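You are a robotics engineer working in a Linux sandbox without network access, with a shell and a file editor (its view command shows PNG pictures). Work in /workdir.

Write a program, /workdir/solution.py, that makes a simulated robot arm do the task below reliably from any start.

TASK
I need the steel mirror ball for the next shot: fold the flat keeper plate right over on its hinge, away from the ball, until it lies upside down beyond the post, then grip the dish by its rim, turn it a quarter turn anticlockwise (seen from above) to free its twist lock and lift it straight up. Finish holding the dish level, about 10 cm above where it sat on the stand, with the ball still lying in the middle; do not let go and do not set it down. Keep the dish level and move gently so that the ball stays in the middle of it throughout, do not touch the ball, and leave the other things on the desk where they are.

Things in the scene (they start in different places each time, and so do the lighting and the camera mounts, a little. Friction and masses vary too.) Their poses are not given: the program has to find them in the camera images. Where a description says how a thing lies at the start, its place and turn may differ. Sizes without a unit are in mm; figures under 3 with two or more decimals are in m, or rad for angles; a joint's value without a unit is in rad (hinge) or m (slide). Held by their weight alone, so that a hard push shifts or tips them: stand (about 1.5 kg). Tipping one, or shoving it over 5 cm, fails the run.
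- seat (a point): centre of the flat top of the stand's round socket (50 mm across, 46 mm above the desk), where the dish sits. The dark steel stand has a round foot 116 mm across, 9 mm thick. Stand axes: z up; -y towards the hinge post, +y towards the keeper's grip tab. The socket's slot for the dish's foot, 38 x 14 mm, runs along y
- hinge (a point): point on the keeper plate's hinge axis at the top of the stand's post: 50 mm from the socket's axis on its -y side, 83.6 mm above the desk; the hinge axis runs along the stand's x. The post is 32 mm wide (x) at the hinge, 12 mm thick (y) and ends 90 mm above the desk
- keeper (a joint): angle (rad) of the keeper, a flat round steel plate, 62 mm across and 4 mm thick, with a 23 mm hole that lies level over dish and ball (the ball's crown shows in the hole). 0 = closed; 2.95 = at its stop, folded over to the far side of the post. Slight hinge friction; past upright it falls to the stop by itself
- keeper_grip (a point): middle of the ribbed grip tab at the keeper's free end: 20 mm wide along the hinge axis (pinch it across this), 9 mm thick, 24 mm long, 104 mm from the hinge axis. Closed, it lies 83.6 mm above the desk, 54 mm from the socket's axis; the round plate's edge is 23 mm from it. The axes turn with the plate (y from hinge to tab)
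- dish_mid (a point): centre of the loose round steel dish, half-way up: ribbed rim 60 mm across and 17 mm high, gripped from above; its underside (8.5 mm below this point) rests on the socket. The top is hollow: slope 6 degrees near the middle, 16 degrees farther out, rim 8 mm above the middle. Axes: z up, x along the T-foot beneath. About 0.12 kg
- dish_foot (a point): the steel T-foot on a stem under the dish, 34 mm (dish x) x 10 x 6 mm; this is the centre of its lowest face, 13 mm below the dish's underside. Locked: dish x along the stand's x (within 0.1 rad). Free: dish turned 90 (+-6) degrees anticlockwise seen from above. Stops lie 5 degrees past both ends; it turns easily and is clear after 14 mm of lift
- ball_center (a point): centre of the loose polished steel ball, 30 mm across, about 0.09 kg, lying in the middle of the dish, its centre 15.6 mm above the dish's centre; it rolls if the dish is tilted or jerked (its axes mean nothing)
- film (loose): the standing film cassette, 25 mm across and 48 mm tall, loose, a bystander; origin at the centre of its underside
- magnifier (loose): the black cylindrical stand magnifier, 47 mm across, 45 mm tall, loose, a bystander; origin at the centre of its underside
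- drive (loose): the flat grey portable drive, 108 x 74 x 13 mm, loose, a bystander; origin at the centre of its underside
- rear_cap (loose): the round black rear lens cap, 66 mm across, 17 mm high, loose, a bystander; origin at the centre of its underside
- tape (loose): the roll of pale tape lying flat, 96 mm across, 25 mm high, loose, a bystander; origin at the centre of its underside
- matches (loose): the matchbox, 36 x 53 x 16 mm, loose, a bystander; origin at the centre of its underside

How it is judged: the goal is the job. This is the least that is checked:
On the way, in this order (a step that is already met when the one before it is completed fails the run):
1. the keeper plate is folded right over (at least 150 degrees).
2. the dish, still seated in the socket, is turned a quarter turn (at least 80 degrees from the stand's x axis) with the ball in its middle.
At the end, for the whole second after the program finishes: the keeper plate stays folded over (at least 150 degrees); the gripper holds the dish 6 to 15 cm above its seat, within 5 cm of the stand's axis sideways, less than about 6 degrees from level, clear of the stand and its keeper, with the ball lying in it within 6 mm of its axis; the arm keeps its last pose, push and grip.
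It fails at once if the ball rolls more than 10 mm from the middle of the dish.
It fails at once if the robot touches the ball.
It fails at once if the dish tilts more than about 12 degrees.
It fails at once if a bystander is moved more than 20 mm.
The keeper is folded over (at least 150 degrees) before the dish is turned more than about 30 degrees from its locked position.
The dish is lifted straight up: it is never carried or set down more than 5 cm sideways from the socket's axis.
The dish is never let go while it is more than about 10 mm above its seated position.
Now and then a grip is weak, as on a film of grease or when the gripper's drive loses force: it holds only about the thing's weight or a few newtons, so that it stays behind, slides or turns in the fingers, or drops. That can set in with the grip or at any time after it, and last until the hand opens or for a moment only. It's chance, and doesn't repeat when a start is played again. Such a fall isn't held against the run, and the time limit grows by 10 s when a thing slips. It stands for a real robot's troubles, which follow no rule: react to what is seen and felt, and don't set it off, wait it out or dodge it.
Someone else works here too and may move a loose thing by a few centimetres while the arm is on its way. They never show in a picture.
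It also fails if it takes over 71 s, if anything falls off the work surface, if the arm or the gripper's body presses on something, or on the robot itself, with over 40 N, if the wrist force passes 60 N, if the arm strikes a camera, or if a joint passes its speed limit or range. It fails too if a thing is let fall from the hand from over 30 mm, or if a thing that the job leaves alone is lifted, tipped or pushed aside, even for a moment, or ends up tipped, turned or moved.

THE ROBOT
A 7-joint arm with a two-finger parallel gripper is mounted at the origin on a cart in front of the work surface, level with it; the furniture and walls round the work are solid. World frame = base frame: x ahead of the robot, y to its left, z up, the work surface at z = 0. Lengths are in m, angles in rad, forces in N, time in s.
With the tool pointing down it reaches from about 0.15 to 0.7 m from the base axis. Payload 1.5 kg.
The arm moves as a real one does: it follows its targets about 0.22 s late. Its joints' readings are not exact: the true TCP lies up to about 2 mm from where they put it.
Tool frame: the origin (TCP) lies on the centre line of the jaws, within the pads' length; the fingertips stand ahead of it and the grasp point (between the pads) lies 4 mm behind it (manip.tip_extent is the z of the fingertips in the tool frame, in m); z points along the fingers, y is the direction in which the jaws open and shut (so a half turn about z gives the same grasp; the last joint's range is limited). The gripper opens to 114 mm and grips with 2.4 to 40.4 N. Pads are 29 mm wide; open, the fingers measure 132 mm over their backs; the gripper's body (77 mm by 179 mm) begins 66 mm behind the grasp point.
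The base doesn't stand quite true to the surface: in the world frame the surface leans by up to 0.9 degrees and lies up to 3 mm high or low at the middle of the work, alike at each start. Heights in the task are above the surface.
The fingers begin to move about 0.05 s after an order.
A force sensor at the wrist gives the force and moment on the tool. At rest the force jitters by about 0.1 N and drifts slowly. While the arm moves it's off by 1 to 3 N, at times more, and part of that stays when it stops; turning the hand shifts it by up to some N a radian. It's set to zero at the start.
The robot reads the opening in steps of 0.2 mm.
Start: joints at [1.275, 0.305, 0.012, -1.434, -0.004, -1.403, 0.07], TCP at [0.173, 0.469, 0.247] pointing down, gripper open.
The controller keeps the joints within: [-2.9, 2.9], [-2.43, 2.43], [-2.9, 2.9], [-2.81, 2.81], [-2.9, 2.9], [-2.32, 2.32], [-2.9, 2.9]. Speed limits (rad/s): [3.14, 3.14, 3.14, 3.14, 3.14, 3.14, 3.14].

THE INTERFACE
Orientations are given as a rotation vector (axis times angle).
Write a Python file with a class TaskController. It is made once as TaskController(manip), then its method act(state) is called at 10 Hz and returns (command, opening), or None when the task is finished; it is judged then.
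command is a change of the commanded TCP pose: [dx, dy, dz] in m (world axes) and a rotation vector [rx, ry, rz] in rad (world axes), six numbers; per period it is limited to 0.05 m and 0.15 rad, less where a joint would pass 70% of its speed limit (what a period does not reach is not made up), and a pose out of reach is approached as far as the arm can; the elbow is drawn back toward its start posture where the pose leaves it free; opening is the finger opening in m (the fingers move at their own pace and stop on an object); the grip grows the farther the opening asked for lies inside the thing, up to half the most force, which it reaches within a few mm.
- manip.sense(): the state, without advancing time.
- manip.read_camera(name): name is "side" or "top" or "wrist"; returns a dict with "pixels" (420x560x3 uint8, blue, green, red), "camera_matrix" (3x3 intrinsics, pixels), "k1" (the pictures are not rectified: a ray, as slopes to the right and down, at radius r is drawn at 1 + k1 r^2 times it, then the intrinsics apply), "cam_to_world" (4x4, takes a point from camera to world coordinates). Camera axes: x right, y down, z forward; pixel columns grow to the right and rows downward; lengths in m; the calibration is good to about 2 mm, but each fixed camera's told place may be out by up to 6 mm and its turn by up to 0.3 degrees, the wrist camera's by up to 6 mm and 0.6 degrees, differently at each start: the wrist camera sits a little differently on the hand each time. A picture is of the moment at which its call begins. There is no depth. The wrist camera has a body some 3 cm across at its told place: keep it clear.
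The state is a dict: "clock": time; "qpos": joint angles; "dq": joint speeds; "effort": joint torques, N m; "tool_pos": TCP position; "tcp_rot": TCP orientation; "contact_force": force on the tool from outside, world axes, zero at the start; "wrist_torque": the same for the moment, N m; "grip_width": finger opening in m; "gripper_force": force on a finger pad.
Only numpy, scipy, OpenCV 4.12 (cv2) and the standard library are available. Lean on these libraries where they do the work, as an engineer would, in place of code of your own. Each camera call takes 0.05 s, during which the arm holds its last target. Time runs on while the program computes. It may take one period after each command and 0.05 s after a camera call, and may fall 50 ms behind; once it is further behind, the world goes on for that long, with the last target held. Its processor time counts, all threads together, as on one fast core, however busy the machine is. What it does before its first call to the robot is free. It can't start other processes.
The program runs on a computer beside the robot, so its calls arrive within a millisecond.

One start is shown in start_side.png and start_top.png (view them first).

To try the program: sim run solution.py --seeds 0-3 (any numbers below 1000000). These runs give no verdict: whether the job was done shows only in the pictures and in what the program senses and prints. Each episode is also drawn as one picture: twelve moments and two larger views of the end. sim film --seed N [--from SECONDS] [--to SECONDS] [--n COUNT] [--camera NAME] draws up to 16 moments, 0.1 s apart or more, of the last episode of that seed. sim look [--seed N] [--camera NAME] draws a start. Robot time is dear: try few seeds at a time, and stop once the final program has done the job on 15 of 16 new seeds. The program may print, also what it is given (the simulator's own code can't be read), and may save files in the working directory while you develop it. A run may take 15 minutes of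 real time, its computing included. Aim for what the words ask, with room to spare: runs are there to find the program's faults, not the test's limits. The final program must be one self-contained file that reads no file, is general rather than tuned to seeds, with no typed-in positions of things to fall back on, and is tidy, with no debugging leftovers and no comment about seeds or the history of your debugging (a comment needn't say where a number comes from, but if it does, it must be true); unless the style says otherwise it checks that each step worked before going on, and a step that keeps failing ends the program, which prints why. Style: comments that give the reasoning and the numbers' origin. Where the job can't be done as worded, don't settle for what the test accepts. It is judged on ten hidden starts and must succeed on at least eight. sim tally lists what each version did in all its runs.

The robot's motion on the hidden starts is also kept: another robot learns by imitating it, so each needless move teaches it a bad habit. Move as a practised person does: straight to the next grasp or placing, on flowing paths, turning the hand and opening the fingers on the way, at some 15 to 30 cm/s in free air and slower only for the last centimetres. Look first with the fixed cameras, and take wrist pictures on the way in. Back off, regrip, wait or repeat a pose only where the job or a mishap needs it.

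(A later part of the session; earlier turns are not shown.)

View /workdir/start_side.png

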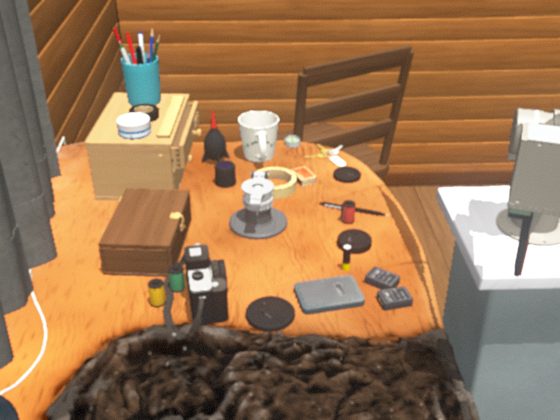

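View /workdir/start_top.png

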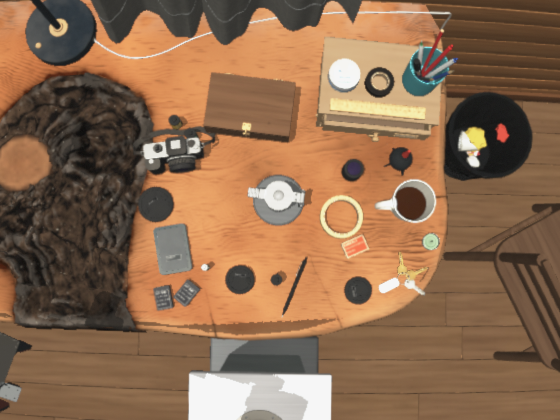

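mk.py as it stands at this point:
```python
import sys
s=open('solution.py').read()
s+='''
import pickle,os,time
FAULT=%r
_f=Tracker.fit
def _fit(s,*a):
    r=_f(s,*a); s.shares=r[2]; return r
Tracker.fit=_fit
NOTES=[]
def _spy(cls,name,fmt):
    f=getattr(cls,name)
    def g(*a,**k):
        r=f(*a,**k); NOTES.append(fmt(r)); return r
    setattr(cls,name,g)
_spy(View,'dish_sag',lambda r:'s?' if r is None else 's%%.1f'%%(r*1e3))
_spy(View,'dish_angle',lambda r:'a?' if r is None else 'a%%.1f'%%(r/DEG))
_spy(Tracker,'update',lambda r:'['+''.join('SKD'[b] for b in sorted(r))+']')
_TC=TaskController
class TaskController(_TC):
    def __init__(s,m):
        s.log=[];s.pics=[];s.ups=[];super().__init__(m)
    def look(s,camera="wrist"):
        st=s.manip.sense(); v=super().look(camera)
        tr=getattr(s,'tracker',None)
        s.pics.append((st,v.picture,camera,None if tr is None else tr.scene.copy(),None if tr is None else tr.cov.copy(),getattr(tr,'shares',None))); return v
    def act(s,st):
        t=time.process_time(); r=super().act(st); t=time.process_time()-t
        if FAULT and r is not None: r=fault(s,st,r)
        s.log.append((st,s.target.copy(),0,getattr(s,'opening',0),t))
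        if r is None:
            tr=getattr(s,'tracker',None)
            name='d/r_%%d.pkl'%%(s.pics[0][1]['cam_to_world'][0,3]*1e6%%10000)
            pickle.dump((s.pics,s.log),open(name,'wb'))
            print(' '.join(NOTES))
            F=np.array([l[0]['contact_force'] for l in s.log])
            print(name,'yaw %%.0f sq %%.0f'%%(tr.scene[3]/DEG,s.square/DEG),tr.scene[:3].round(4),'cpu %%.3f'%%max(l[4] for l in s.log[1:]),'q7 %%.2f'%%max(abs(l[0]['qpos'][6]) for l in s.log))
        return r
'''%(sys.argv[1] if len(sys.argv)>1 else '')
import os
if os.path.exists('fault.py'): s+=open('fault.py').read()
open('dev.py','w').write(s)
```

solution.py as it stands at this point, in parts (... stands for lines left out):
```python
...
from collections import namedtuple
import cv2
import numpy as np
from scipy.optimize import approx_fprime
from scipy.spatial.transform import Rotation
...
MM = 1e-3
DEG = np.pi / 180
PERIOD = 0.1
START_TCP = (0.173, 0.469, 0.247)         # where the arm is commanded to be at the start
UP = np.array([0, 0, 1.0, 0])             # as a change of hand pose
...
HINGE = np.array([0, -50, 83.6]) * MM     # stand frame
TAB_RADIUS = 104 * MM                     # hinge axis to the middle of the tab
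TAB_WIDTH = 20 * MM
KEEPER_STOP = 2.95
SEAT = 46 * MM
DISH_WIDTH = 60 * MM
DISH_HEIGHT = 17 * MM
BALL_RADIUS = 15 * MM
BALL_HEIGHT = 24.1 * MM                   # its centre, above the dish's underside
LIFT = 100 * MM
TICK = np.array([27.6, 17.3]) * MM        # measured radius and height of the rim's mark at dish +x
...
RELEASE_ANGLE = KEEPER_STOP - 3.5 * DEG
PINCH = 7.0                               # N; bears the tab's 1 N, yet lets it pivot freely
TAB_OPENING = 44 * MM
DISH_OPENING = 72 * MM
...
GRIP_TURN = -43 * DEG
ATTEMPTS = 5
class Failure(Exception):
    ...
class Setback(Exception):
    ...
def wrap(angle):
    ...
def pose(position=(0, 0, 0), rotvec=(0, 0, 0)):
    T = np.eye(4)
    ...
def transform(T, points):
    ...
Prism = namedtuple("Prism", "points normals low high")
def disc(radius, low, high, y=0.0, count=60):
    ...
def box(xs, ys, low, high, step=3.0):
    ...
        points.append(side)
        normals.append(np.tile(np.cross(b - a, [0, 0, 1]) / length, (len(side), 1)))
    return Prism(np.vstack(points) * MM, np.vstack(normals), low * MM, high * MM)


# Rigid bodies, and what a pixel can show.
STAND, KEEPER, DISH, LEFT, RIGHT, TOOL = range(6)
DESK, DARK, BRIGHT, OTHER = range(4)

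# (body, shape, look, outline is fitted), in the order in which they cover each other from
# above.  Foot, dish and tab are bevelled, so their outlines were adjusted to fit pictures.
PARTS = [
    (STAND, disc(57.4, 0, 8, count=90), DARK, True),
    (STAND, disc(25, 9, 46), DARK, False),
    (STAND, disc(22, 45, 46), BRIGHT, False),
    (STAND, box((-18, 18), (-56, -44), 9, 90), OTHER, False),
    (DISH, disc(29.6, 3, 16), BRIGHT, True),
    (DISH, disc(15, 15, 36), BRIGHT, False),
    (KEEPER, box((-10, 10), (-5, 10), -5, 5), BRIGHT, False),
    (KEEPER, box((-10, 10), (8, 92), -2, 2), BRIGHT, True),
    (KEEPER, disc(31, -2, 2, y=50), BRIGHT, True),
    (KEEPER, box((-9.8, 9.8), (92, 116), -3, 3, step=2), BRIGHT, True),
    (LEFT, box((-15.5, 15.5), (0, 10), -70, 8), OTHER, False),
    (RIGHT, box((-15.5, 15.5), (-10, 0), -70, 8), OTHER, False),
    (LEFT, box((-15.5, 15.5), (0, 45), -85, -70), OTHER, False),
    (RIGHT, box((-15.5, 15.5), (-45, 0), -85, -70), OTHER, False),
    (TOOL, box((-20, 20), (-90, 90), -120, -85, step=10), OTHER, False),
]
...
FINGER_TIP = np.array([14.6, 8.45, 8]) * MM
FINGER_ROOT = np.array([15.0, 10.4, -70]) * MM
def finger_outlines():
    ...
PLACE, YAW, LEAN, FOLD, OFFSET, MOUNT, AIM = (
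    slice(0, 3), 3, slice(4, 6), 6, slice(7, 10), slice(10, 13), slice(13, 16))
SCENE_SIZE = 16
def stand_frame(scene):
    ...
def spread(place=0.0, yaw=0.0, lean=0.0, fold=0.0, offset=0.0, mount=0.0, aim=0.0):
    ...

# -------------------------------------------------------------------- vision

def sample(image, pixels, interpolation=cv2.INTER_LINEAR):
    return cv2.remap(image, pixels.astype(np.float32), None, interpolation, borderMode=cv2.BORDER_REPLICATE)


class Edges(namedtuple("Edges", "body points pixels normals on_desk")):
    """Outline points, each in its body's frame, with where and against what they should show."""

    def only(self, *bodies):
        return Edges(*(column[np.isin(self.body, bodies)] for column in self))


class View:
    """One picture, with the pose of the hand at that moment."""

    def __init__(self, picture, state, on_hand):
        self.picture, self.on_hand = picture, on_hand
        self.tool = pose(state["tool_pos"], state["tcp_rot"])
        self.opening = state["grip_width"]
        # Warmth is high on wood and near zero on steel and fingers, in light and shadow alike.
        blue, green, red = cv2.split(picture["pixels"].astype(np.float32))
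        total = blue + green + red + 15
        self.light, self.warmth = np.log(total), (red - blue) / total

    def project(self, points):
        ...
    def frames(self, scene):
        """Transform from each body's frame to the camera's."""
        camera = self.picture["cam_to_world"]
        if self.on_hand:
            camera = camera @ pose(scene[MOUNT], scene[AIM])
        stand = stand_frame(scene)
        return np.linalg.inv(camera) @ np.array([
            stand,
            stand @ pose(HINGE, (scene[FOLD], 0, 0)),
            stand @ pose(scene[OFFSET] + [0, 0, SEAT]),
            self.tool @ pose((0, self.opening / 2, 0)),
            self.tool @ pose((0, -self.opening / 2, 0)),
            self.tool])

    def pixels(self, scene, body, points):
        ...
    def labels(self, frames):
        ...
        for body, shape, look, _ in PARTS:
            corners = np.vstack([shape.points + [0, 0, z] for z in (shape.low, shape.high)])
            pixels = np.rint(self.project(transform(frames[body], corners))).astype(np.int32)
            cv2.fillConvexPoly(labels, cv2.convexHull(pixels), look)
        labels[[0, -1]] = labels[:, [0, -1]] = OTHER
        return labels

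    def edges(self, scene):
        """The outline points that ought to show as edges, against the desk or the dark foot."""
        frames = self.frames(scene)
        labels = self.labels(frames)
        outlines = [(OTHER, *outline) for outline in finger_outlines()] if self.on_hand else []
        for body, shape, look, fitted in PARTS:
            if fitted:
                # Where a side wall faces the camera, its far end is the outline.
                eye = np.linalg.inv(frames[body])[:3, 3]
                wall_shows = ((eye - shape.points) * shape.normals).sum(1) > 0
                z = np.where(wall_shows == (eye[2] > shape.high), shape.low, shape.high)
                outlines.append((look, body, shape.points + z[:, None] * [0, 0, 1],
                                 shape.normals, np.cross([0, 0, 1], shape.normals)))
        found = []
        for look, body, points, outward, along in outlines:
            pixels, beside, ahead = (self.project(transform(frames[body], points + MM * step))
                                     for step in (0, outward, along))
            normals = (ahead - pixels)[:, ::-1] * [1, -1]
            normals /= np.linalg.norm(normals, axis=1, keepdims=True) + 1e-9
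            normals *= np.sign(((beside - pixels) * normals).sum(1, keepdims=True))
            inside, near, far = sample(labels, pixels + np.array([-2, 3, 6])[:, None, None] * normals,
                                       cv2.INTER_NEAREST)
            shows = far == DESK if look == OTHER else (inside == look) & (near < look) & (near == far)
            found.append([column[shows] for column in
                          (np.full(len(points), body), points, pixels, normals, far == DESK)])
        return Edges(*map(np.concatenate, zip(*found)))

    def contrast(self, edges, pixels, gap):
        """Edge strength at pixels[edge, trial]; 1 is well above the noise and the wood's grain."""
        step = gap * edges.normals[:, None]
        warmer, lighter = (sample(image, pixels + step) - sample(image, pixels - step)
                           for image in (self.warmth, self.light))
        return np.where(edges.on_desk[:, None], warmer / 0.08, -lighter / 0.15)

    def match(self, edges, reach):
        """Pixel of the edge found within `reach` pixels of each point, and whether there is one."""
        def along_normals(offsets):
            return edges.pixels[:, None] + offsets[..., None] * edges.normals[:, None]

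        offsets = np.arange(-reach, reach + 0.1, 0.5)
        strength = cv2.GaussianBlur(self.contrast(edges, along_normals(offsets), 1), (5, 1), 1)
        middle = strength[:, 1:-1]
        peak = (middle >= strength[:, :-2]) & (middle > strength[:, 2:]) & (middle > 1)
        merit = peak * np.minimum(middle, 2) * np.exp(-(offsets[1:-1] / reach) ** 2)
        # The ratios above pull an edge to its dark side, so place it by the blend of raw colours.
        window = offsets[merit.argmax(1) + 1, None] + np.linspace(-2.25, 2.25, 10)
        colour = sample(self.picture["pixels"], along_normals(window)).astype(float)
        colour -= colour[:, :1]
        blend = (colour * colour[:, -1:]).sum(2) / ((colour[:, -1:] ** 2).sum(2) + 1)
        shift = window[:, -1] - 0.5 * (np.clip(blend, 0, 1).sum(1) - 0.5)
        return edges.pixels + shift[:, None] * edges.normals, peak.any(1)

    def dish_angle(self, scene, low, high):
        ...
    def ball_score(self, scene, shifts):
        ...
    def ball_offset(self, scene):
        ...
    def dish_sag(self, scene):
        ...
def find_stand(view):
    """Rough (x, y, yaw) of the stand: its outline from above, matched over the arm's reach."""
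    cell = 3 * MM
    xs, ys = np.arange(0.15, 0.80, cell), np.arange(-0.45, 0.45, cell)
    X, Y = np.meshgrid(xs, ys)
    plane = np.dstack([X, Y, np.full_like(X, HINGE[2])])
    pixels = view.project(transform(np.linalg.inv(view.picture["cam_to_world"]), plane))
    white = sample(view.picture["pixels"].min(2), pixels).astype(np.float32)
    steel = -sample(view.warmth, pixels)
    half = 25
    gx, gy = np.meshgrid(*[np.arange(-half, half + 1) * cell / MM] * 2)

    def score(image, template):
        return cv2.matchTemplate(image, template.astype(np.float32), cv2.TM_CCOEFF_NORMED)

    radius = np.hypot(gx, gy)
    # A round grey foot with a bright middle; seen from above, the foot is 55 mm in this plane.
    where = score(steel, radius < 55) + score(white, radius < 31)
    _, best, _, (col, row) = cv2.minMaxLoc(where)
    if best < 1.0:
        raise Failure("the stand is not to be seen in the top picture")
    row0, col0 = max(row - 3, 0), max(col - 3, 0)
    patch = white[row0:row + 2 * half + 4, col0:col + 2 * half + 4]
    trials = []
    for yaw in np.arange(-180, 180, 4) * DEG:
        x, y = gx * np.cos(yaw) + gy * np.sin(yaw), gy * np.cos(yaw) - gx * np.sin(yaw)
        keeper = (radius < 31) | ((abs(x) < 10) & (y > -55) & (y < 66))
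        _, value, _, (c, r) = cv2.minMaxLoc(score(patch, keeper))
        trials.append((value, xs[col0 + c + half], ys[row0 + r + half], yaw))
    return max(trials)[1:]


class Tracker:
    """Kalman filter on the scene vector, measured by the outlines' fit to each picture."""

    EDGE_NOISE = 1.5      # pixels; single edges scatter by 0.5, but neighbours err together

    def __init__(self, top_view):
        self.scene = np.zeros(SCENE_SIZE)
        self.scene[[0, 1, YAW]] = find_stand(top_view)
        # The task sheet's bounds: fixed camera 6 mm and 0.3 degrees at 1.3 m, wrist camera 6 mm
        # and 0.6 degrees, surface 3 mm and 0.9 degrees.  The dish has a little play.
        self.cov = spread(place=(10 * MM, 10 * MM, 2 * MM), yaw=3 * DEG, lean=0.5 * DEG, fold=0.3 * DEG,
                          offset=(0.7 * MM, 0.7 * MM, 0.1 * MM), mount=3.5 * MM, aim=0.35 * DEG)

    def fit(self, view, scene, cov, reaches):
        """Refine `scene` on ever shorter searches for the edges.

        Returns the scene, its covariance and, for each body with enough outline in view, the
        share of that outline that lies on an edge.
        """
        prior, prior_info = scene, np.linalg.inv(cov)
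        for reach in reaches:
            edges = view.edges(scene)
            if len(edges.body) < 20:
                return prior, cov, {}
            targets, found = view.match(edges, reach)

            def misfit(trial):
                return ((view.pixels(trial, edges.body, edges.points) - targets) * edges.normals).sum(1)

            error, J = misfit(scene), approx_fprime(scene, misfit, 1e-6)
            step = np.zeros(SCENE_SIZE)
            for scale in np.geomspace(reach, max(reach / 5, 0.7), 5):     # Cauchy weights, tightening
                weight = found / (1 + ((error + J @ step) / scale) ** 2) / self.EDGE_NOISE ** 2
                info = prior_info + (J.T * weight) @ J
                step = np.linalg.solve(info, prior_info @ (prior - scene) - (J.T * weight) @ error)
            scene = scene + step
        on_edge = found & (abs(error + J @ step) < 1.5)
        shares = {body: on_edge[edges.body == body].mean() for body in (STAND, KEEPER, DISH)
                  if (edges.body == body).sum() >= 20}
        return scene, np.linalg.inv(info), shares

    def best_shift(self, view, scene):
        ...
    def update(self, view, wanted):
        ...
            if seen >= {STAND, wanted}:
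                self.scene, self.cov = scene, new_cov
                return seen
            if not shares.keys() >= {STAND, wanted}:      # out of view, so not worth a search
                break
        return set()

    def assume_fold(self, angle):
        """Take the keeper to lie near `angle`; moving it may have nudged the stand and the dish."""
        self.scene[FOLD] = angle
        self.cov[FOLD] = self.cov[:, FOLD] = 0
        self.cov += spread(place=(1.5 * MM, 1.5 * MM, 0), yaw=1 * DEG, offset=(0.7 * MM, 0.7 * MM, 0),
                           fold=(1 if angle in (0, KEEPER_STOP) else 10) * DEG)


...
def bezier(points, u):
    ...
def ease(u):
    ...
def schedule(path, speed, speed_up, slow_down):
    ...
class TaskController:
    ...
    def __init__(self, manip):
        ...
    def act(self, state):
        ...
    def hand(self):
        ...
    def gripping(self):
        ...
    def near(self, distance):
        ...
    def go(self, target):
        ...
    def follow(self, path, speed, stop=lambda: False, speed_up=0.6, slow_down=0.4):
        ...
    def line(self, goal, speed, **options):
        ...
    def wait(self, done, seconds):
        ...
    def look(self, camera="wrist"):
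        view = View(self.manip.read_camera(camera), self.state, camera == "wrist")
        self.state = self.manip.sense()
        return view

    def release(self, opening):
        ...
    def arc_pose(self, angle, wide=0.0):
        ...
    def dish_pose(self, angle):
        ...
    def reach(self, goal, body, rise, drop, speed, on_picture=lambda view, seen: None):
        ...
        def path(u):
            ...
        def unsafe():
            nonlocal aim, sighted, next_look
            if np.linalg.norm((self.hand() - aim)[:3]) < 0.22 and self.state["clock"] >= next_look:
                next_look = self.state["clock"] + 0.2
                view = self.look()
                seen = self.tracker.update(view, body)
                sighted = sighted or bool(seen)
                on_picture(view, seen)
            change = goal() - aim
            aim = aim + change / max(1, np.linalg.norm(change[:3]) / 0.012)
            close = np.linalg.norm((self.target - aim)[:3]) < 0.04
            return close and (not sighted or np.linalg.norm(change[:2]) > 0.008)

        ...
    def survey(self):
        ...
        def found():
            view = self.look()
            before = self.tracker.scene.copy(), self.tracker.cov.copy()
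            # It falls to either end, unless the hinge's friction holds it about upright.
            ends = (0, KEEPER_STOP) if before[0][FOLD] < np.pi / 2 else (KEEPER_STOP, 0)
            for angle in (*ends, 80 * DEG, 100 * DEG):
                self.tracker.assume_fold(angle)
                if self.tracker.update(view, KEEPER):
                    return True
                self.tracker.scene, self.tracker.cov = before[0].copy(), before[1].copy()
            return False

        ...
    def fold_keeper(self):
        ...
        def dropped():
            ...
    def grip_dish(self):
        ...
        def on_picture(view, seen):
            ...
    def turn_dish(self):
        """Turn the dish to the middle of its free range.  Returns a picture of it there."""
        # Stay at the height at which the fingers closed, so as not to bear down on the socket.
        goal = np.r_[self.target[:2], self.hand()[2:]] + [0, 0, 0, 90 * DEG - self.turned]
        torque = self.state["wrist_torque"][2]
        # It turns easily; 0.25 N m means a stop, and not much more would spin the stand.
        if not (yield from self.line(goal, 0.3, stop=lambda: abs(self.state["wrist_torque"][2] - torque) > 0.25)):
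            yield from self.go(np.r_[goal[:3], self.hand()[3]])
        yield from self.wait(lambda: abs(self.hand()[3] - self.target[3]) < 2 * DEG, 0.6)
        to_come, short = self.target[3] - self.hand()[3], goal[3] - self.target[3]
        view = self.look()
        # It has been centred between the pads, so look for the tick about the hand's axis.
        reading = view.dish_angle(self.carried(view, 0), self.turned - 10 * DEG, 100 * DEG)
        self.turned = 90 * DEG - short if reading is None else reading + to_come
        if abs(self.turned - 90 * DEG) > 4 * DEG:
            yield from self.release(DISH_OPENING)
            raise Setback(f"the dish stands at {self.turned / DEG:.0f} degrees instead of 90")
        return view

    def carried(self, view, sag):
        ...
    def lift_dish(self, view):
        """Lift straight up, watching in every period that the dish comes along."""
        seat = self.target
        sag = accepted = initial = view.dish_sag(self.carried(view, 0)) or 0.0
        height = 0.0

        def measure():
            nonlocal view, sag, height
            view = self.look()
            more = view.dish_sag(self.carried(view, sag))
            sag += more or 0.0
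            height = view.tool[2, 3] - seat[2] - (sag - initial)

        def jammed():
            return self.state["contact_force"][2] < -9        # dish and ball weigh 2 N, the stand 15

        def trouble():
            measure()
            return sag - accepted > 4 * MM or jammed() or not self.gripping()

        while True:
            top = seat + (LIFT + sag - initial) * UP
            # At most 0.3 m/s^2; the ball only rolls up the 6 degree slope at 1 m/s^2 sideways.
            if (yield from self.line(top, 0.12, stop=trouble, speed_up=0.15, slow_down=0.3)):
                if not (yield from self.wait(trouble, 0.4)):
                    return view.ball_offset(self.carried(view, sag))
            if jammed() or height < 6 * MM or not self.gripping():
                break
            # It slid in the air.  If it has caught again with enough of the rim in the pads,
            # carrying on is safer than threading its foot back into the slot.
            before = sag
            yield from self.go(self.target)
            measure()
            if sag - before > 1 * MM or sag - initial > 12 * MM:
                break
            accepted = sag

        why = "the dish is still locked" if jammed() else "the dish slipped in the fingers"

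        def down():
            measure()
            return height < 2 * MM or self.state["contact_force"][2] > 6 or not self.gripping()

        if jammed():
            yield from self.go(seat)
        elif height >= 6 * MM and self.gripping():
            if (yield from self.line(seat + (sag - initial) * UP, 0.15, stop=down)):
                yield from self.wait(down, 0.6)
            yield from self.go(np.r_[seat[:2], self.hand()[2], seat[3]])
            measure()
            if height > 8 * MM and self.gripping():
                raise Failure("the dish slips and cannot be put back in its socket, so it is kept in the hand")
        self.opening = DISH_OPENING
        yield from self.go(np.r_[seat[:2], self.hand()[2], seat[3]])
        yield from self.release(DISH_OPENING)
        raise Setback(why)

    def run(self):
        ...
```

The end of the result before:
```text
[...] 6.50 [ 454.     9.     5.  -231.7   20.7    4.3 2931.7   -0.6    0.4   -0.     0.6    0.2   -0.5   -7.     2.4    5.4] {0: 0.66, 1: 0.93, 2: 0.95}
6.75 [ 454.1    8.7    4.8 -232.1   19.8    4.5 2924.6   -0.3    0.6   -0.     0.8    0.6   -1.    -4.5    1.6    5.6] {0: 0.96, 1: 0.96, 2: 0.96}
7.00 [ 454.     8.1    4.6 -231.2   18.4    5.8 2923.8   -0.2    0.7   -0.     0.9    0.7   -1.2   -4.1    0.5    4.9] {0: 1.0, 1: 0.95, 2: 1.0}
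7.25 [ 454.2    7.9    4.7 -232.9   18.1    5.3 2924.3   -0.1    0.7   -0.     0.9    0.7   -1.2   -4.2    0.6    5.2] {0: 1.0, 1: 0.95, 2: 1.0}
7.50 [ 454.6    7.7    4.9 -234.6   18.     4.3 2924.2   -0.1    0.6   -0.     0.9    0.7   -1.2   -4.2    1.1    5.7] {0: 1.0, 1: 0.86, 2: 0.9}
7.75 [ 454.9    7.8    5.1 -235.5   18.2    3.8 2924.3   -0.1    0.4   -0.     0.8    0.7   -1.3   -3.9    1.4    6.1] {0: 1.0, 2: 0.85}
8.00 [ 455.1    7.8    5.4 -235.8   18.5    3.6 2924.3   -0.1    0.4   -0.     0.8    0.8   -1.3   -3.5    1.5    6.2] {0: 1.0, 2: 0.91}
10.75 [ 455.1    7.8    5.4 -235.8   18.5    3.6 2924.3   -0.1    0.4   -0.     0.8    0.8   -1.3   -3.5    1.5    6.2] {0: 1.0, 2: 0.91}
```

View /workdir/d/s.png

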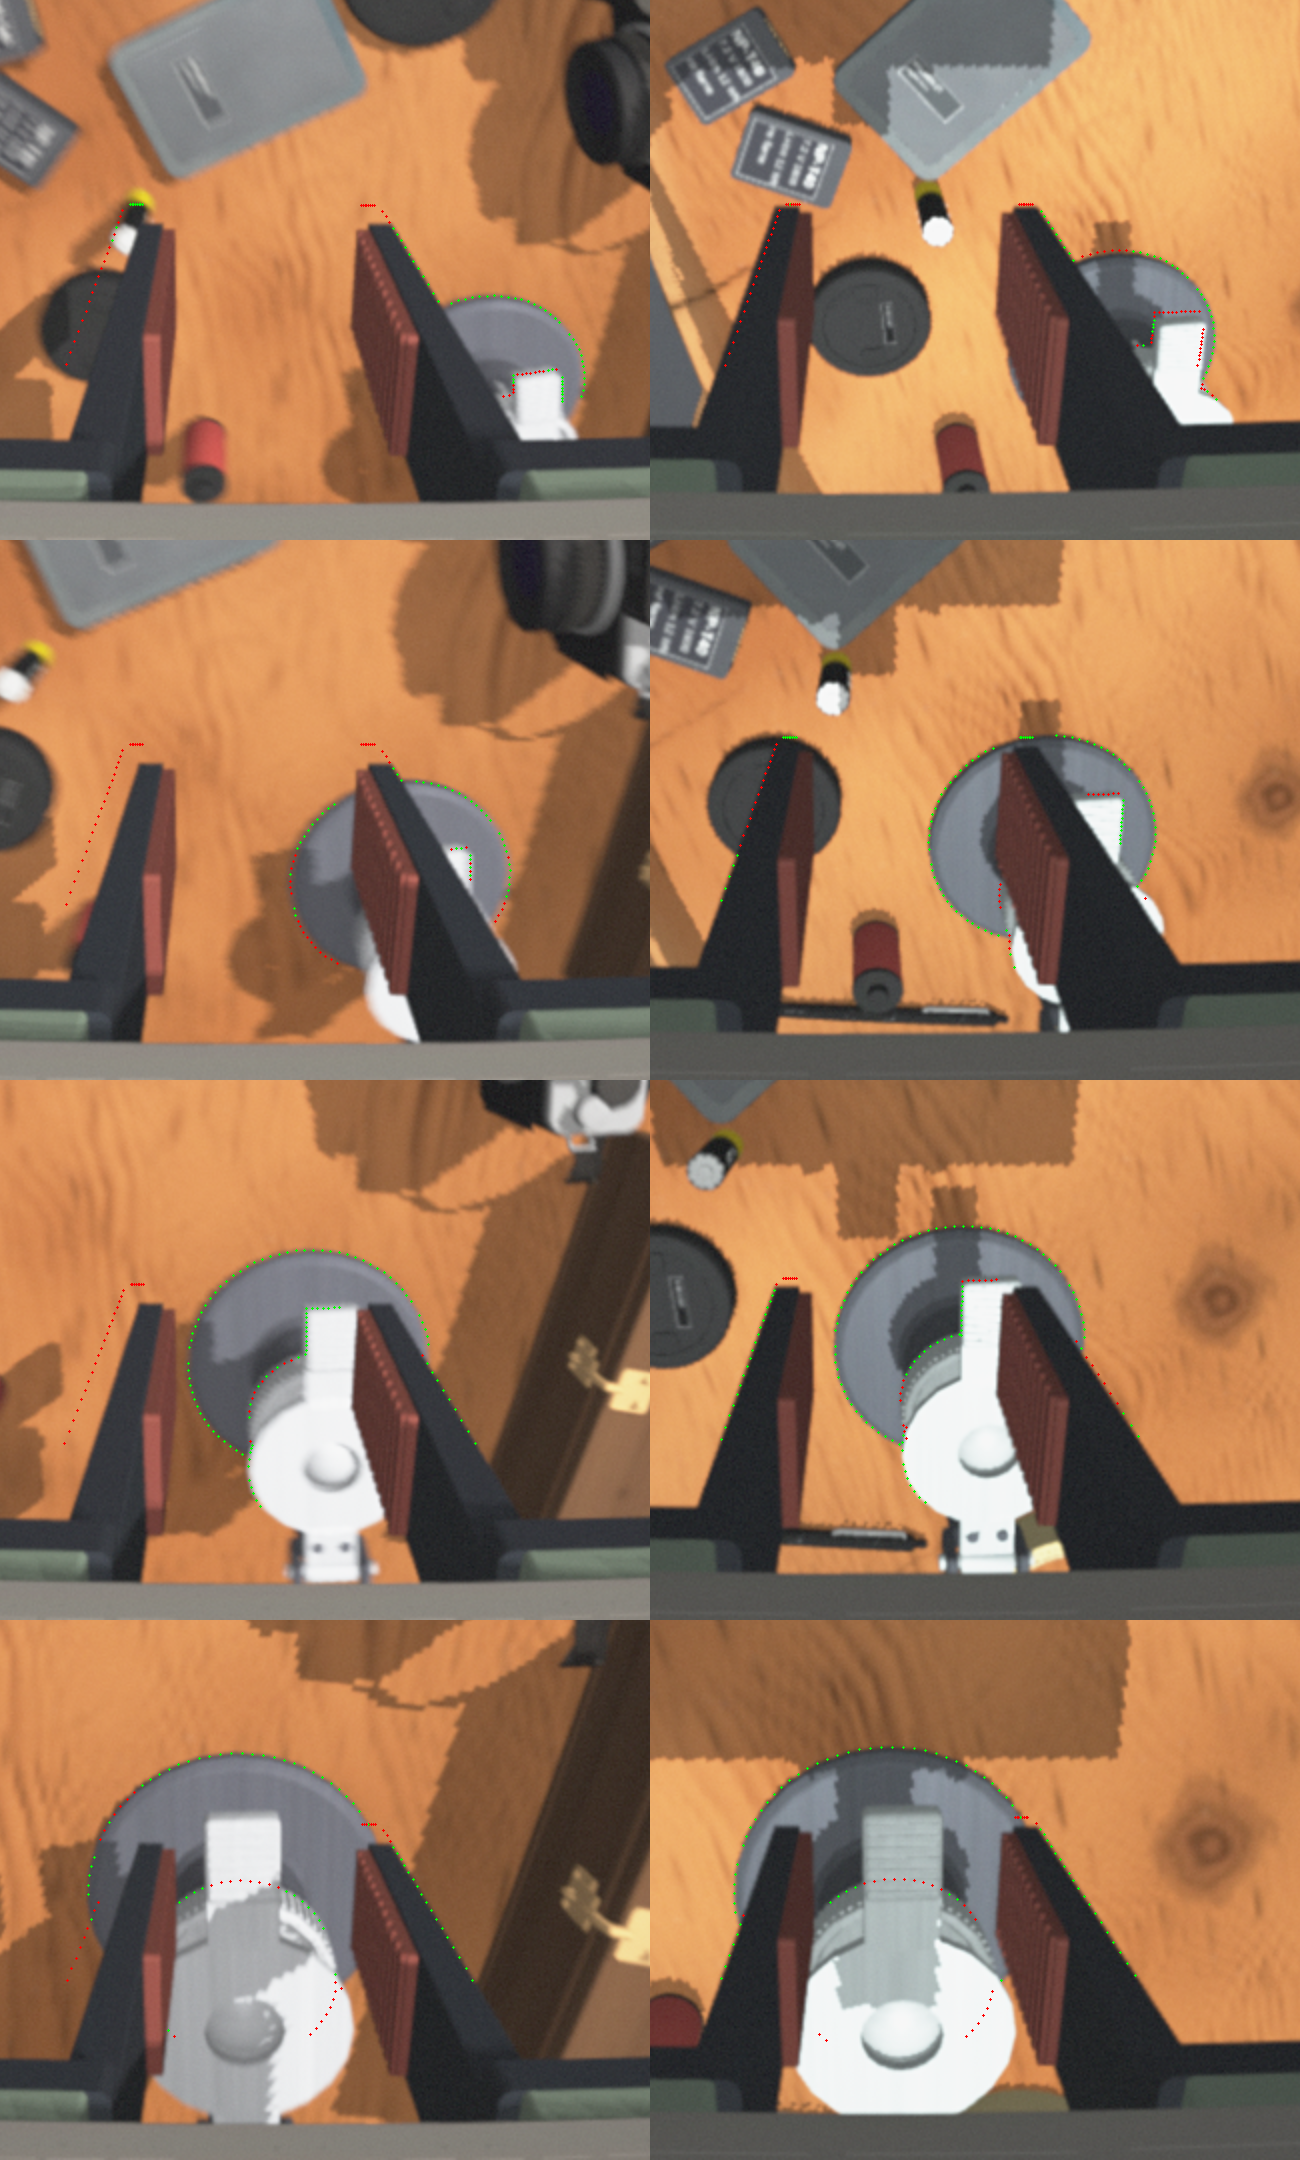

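```bash
cd /workdir; python3 - <<'E'
s=open('solution.py').read()
def rep(a,b):
    global s
    assert s.count(a)==1,a
    s=s.replace(a,b)
rep('''"body points pixels normals on_desk")):
    """Outline points, each in its body's frame, with where and against what they should show."""''','''"body points pixels normals cue")):
    """Outline points, each in its body's frame, with where and how they should show."""''')
rep('''DESK, DARK, BRIGHT, OTHER = range(4)
''','''DESK, DARK, BRIGHT, OTHER = range(4)
# How the picture changes on crossing an outline outwards.
WARMER, DARKER, LIGHTER = range(3)
''')
a=s.index("    def edges(self, scene):");b=s.index("    def match(")
s=s[:a]+'''    def outline(self, frame, points, outward, along):
        """Pixels of a body's outline points and the outline's outward normals in the picture."""
        pixels, beside, ahead = (self.project(transform(frame, points + MM * step)) for step in (0, outward, along))
        normals = (ahead - pixels)[:, ::-1] * [1, -1]
        normals /= np.linalg.norm(normals, axis=1, keepdims=True) + 1e-9
        return pixels, normals * np.sign(((beside - pixels) * normals).sum(1, keepdims=True))

    def finger_edges(self, scene):
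        frames = self.frames(scene)
        found = [(np.full(len(points), body), points, *self.outline(frames[body], points, outward, along),
                  np.full(len(points), LIGHTER)) for body, points, outward, along in finger_outlines()]
        return Edges(*map(np.concatenate, zip(*found)))

    def edges(self, scene):
        """The outline points that ought to show as edges, against the desk or the dark foot."""
        frames = self.frames(scene)
        labels = self.labels(frames)
        found = []
        for body, shape, look, fitted in PARTS:
            if not fitted:
                continue
            # Where a side wall faces the camera, its far end is the outline.
            eye = np.linalg.inv(frames[body])[:3, 3]
            wall_shows = ((eye - shape.points) * shape.normals).sum(1) > 0
            z = np.where(wall_shows == (eye[2] > shape.high), shape.low, shape.high)
            points = shape.points + z[:, None] * UP[:3]
            pixels, normals = self.outline(frames[body], points, shape.normals, np.cross(UP[:3], shape.normals))
            inside, near, far = sample(labels, pixels + np.array([-2, 3, 6])[:, None, None] * normals,
                                       cv2.INTER_NEAREST)
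            shows = (inside == look) & (near < look) & (near == far)
            cue = np.where(far == DESK, WARMER, DARKER)
            found.append([column[shows] for column in (np.full(len(points), body), points, pixels, normals, cue)])
        return Edges(*map(np.concatenate, zip(*found)))

    def contrast(self, edges, pixels, gap):
        """Edge strength at pixels[edge, trial]; 1 is well above the noise and the wood's grain."""
        step = gap * edges.normals[:, None]
        warmer, lighter = (sample(image, pixels + step) - sample(image, pixels - step)
                           for image in (self.warmth, self.light))
        return np.choose(edges.cue[:, None], [warmer / 0.08, -lighter / 0.15, lighter / 0.35])

'''+s[b:]
rep('''    def __init__(self, picture, state, on_hand):
        self.picture, self.on_hand = picture, on_hand
''','''    def __init__(self, picture, state):
        self.picture, self.state = picture, state
''')
rep('''        camera = self.picture["cam_to_world"]
        if self.on_hand:
            camera = camera @ pose(scene[MOUNT], scene[AIM])
''','''        camera = self.picture["cam_to_world"] @ pose(scene[MOUNT], scene[AIM])
''')
rep('''        """Transform from each body's frame to the camera's."""''','''        """Transform from each body's frame to the wrist camera's."""''')
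rep(', self.state, camera == "wrist")',', self.state)')
a=s.index("    def fit(self");b=s.index("    def assume_fold")
s=s[:a]+'''        self.finger_views, self.calibrated = [], False

    def fit(self, view, outlines, scene, cov, reaches, noise):
        """Refine `scene` on ever shorter searches for the edges of outlines(scene).

        Returns the scene, its covariance and, for each body with enough outline in view, the
        share of that outline that lies on an edge.
        """
        prior, prior_info = scene, np.linalg.inv(cov)
        for reach in reaches:
            edges = outlines(scene)
            if len(edges.body) < 20:
                return prior, cov, {}
            targets, found = view.match(edges, reach)

            def misfit(trial):
                return ((view.pixels(trial, edges.body, edges.points) - targets) * edges.normals).sum(1)

            error, J = misfit(scene), approx_fprime(scene, misfit, 1e-6)
            step = np.zeros(SCENE_SIZE)
            for scale in np.geomspace(reach, max(reach / 5, 0.7), 5):     # Cauchy weights, tightening
                weight = found / (1 + ((error + J @ step) / scale) ** 2) / noise ** 2
                info = prior_info + (J.T * weight) @ J
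                step = np.linalg.solve(info, prior_info @ (prior - scene) - (J.T * weight) @ error)
            scene = scene + step
        on_edge = found & (abs(error + J @ step) < 1.5)
        shares = {body: on_edge[edges.body == body].mean() for body in range(TOOL)
                  if (edges.body == body).sum() >= 20}
        return scene, np.linalg.inv(info), shares

    def search(self, view, edges, entries, span, spacing, gap):
        """The scene with its `entries` shifted, over a grid, to where `edges` show best."""
        moves = np.eye(SCENE_SIZE)[entries]
        slopes = np.stack([view.pixels(self.scene + MM * move, edges.body, edges.points) - edges.pixels
                           for move in moves], axis=1) / MM
        axis = np.arange(-span, span + spacing / 2, spacing)
        shifts = np.stack(np.meshgrid(*[axis] * len(moves)), axis=-1).reshape(-1, len(moves))
        strength = view.contrast(edges, edges.pixels[:, None] + shifts @ slopes, gap)
        return self.scene + shifts[np.tanh(np.maximum(strength, 0) / 2).sum(0).argmax()] @ moves

    def calibrate(self, view):
        """Find the wrist camera's mount from the outline of the fingers.

        As the desk passes behind them, the brightest value of each pixel over a few pictures
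        leaves the black fingers on a bright ground, whatever dark things were there.
        """
        self.finger_views = [old for old in self.finger_views if abs(old.opening - view.opening) < 0.5 * MM] + [view]
        if len(self.finger_views) < 3:
            return
        pixels = np.max([old.picture["pixels"] for old in self.finger_views], axis=0)
        blend = View({**view.picture, "pixels": pixels}, view.state)
        start = self.search(blend, blend.finger_edges(self.scene), MOUNT, 9 * MM, 1.2 * MM, 2)
        scene, cov, shares = self.fit(blend, blend.finger_edges, start, self.cov, (4, 3), noise=0.7)
        if min(shares.values()) > 0.85:
            self.scene, self.cov, self.calibrated = scene, cov, True

    def update(self, view, wanted):
        """Take in a picture if the foot and the `wanted` body fit it.  Returns the bodies that fit."""
        if not self.calibrated:
            self.calibrate(view)
            return set()
        edges = view.edges(self.scene)
        if min((edges.body == STAND).sum(), (edges.body == wanted).sum()) < 20:
            return set()
        # The joint readings' error changes as the arm moves, and the stand may creep.
        cov = self.cov + spread(place=0.3 * MM, yaw=0.15 * DEG, offset=(0.1 * MM, 0.1 * MM, 0))
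        start, reaches = self.scene, (10, 5, 3)
        for moved in (False, True):
            if moved:       # no fit where it was thought to be: try up to 6 cm around
                start, reaches = self.search(view, edges, slice(0, 2), 60 * MM, 3 * MM, 3), (16, 10, 5, 3)
                cov = cov + spread(place=(20 * MM, 20 * MM, 0), yaw=8 * DEG)
            # Single edges scatter by half a pixel, but neighbours err together.
            scene, new_cov, shares = self.fit(view, view.edges, start, cov, reaches, noise=1.5)
            seen = {body for body, share in shares.items() if share > 0.55}
            if seen >= {STAND, wanted}:
                self.scene, self.cov = scene, new_cov
                return seen
        return set()

'''+s[b:]
rep('''    EDGE_NOISE = 1.5      # pixels; single edges scatter by 0.5, but neighbours err together

''','')
rep('''aim=0.35 * DEG)

        self.finger''','''aim=0.35 * DEG)
        self.finger''')
rep('''            if np.linalg.norm((self.hand() - aim)[:3]) < 0.22 and self.state["clock"] >= next_look:
''','''            in_sight = np.linalg.norm((self.hand() - aim)[:3]) < 0.2
            fingers_still = abs(self.state["grip_width"] - self.opening) < 0.5 * MM
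            if (in_sight if self.tracker.calibrated else fingers_still) and self.state["clock"] >= next_look:
''')
a=s.index("        # Stay at the height at which");b=s.index("        view = self.look()\n        # It has been centred")
s=s[:a]+'''        start, torque = self.target, self.state["wrist_torque"][2]
        end = self.hand()[3] + 90 * DEG - self.turned
        relief = 0.0

        def path(u):
            return np.r_[start[:2], start[2] + relief, start[3] + u * (end - start[3])]

        def at_stop():
            # Having come down, the arm leans on the socket with some 12 N, and letting that go at
            # the lift would jolt the ball.  So ease it off to about 1 N during the turn.
            nonlocal relief
            relief = np.clip(relief + (self.state["contact_force"][2] - 1) * 0.08 * MM, -2 * MM, 6 * MM)
            # It turns easily; 0.25 N m means a stop, and not much more would spin the stand.
            return abs(self.state["wrist_torque"][2] - torque) > 0.25

        if not (yield from self.follow(path, 0.3, at_stop)):
            yield from self.go(np.r_[self.target[:3], self.hand()[3]])
        yield from self.wait(lambda: abs(self.hand()[3] - self.target[3]) < 2 * DEG, 0.6)
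        to_come, short = self.target[3] - self.hand()[3], end - self.target[3]
'''+s[b:]
rep("        seat = self.target\n","        seat = np.r_[self.target[:2], self.hand()[2], self.target[3]]\n")
open('solution.py','w').write(s)
s=open('mk.py').read()
s=s.replace("def _fit(s,*a):\n    r=_f(s,*a)","def _fit(s,*a,**k):\n    r=_f(s,*a,**k)").replace("tr.scene[:3].round(4),","(tr.scene*1e3).round(1).tolist(),")
open('mk.py','w').write(s)
E
python3 mk.py; sim run dev.py --seeds 10-12
```

```text
seed 10: ran (14.15 s)
  peaks (forces smoothed over 0.04 s; joint_speed as a share of its limit): {'wrist_N': 10.84, 'joint_speed': 0.34}
  printed:
    done: holding the dish, the ball 0.0 mm from its middle
    [] [] [] [SK] [SK] [SK] [SK] [SK] [SKD] a? [SKD] a? [SKD] a? [SKD] a2.5 [SKD] a2.4 [SKD] a2.2 [SKD] a2.1 [SD] a2.1 [SD] a2.2 a89.3 s-1.0 s-0.2 s0.0 s0.2 s0.2 s-0.2 s0.0 s-0.2 s0.5 s-0.2 s0.2 s-0.2 s0.0 s0.0 s0.0
    d/r_4188.pkl yaw -14 sq 90 [511.7, 21.6, -1.5, -249.0, 5.3, 7.2, 2928.9, -0.1, -0.0, 0.0, 4.4, -4.4, -2.4, -5.8, 1.2, 9.9] cpu 0.134 q7 1.94
seed 11: ran (14.35 s)
  peaks (forces smoothed over 0.04 s; joint_speed as a share of its limit): {'wrist_N': 10.13, 'joint_speed': 0.34}
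  printed:
    done: holding the dish, the ball 1.1 mm from its middle
    [] [] [] [] [] [SK] [SK] [SK] [] [SKD] a? [SKD] a? [SKD] a-4.1 [SKD] a-3.6 [SKD] a-3.6 [SKD] a-3.3 [SD] a-2.4 [SD] a-1.9 a87.9 s-1.2 s-0.2 s0.2 s0.0 s0.0 s-0.2 s0.0 s0.0 s0.0 s0.0 s0.0 s0.0 s0.0 s0.0 s0.2
    d/r_2220.pkl yaw 8 sq 90 [573.1, 7.9, -2.2, 147.5, 12.7, 3.5, 2933.5, 0.4, 0.7, 0.1, 0.4, -6.1, -1.5, -7.4, -10.4, 0.8] cpu 0.265 q7 2.43
seed 12: ran (13.95 s)
  peaks (forces smoothed over 0.04 s; joint_speed as a share of its limit): {'wrist_N': 11.24, 'joint_speed': 0.35}
  printed:
    done: holding the dish, the ball 0.5 mm from its middle
    [] [] [] [SK] [SK] [SK] [SK] [SK] [] [] [SKD] a? [SKD] a-2.7 [SKD] a-1.9 [SKD] a-1.8 [SKD] a-2.1 [SD] a-2.1 [SD] a-2.3 a88.4 s-1.8 s0.0 s0.0 s0.2 s-0.2 s0.0 s0.0 s0.0 s0.0 s0.0 s0.0 s0.0 s0.2 s-0.2 s0.0
    d/r_6159.pkl yaw -13 sq 90 [454.7, 6.1, -1.1, -229.4, 18.9, 6.4, 2923.3, -0.2, 0.4, -0.0, 1.0, -0.8, 5.1, -4.8, 0.4, 4.1] cpu 0.141 q7 2.07
seed 10 drawn, picture: /workdir/pics/film_19_10.png
seed 11 drawn, picture: /workdir/pics/film_19_11.png
seed 12 drawn, picture: /workdir/pics/film_19_12.png
3 run
```

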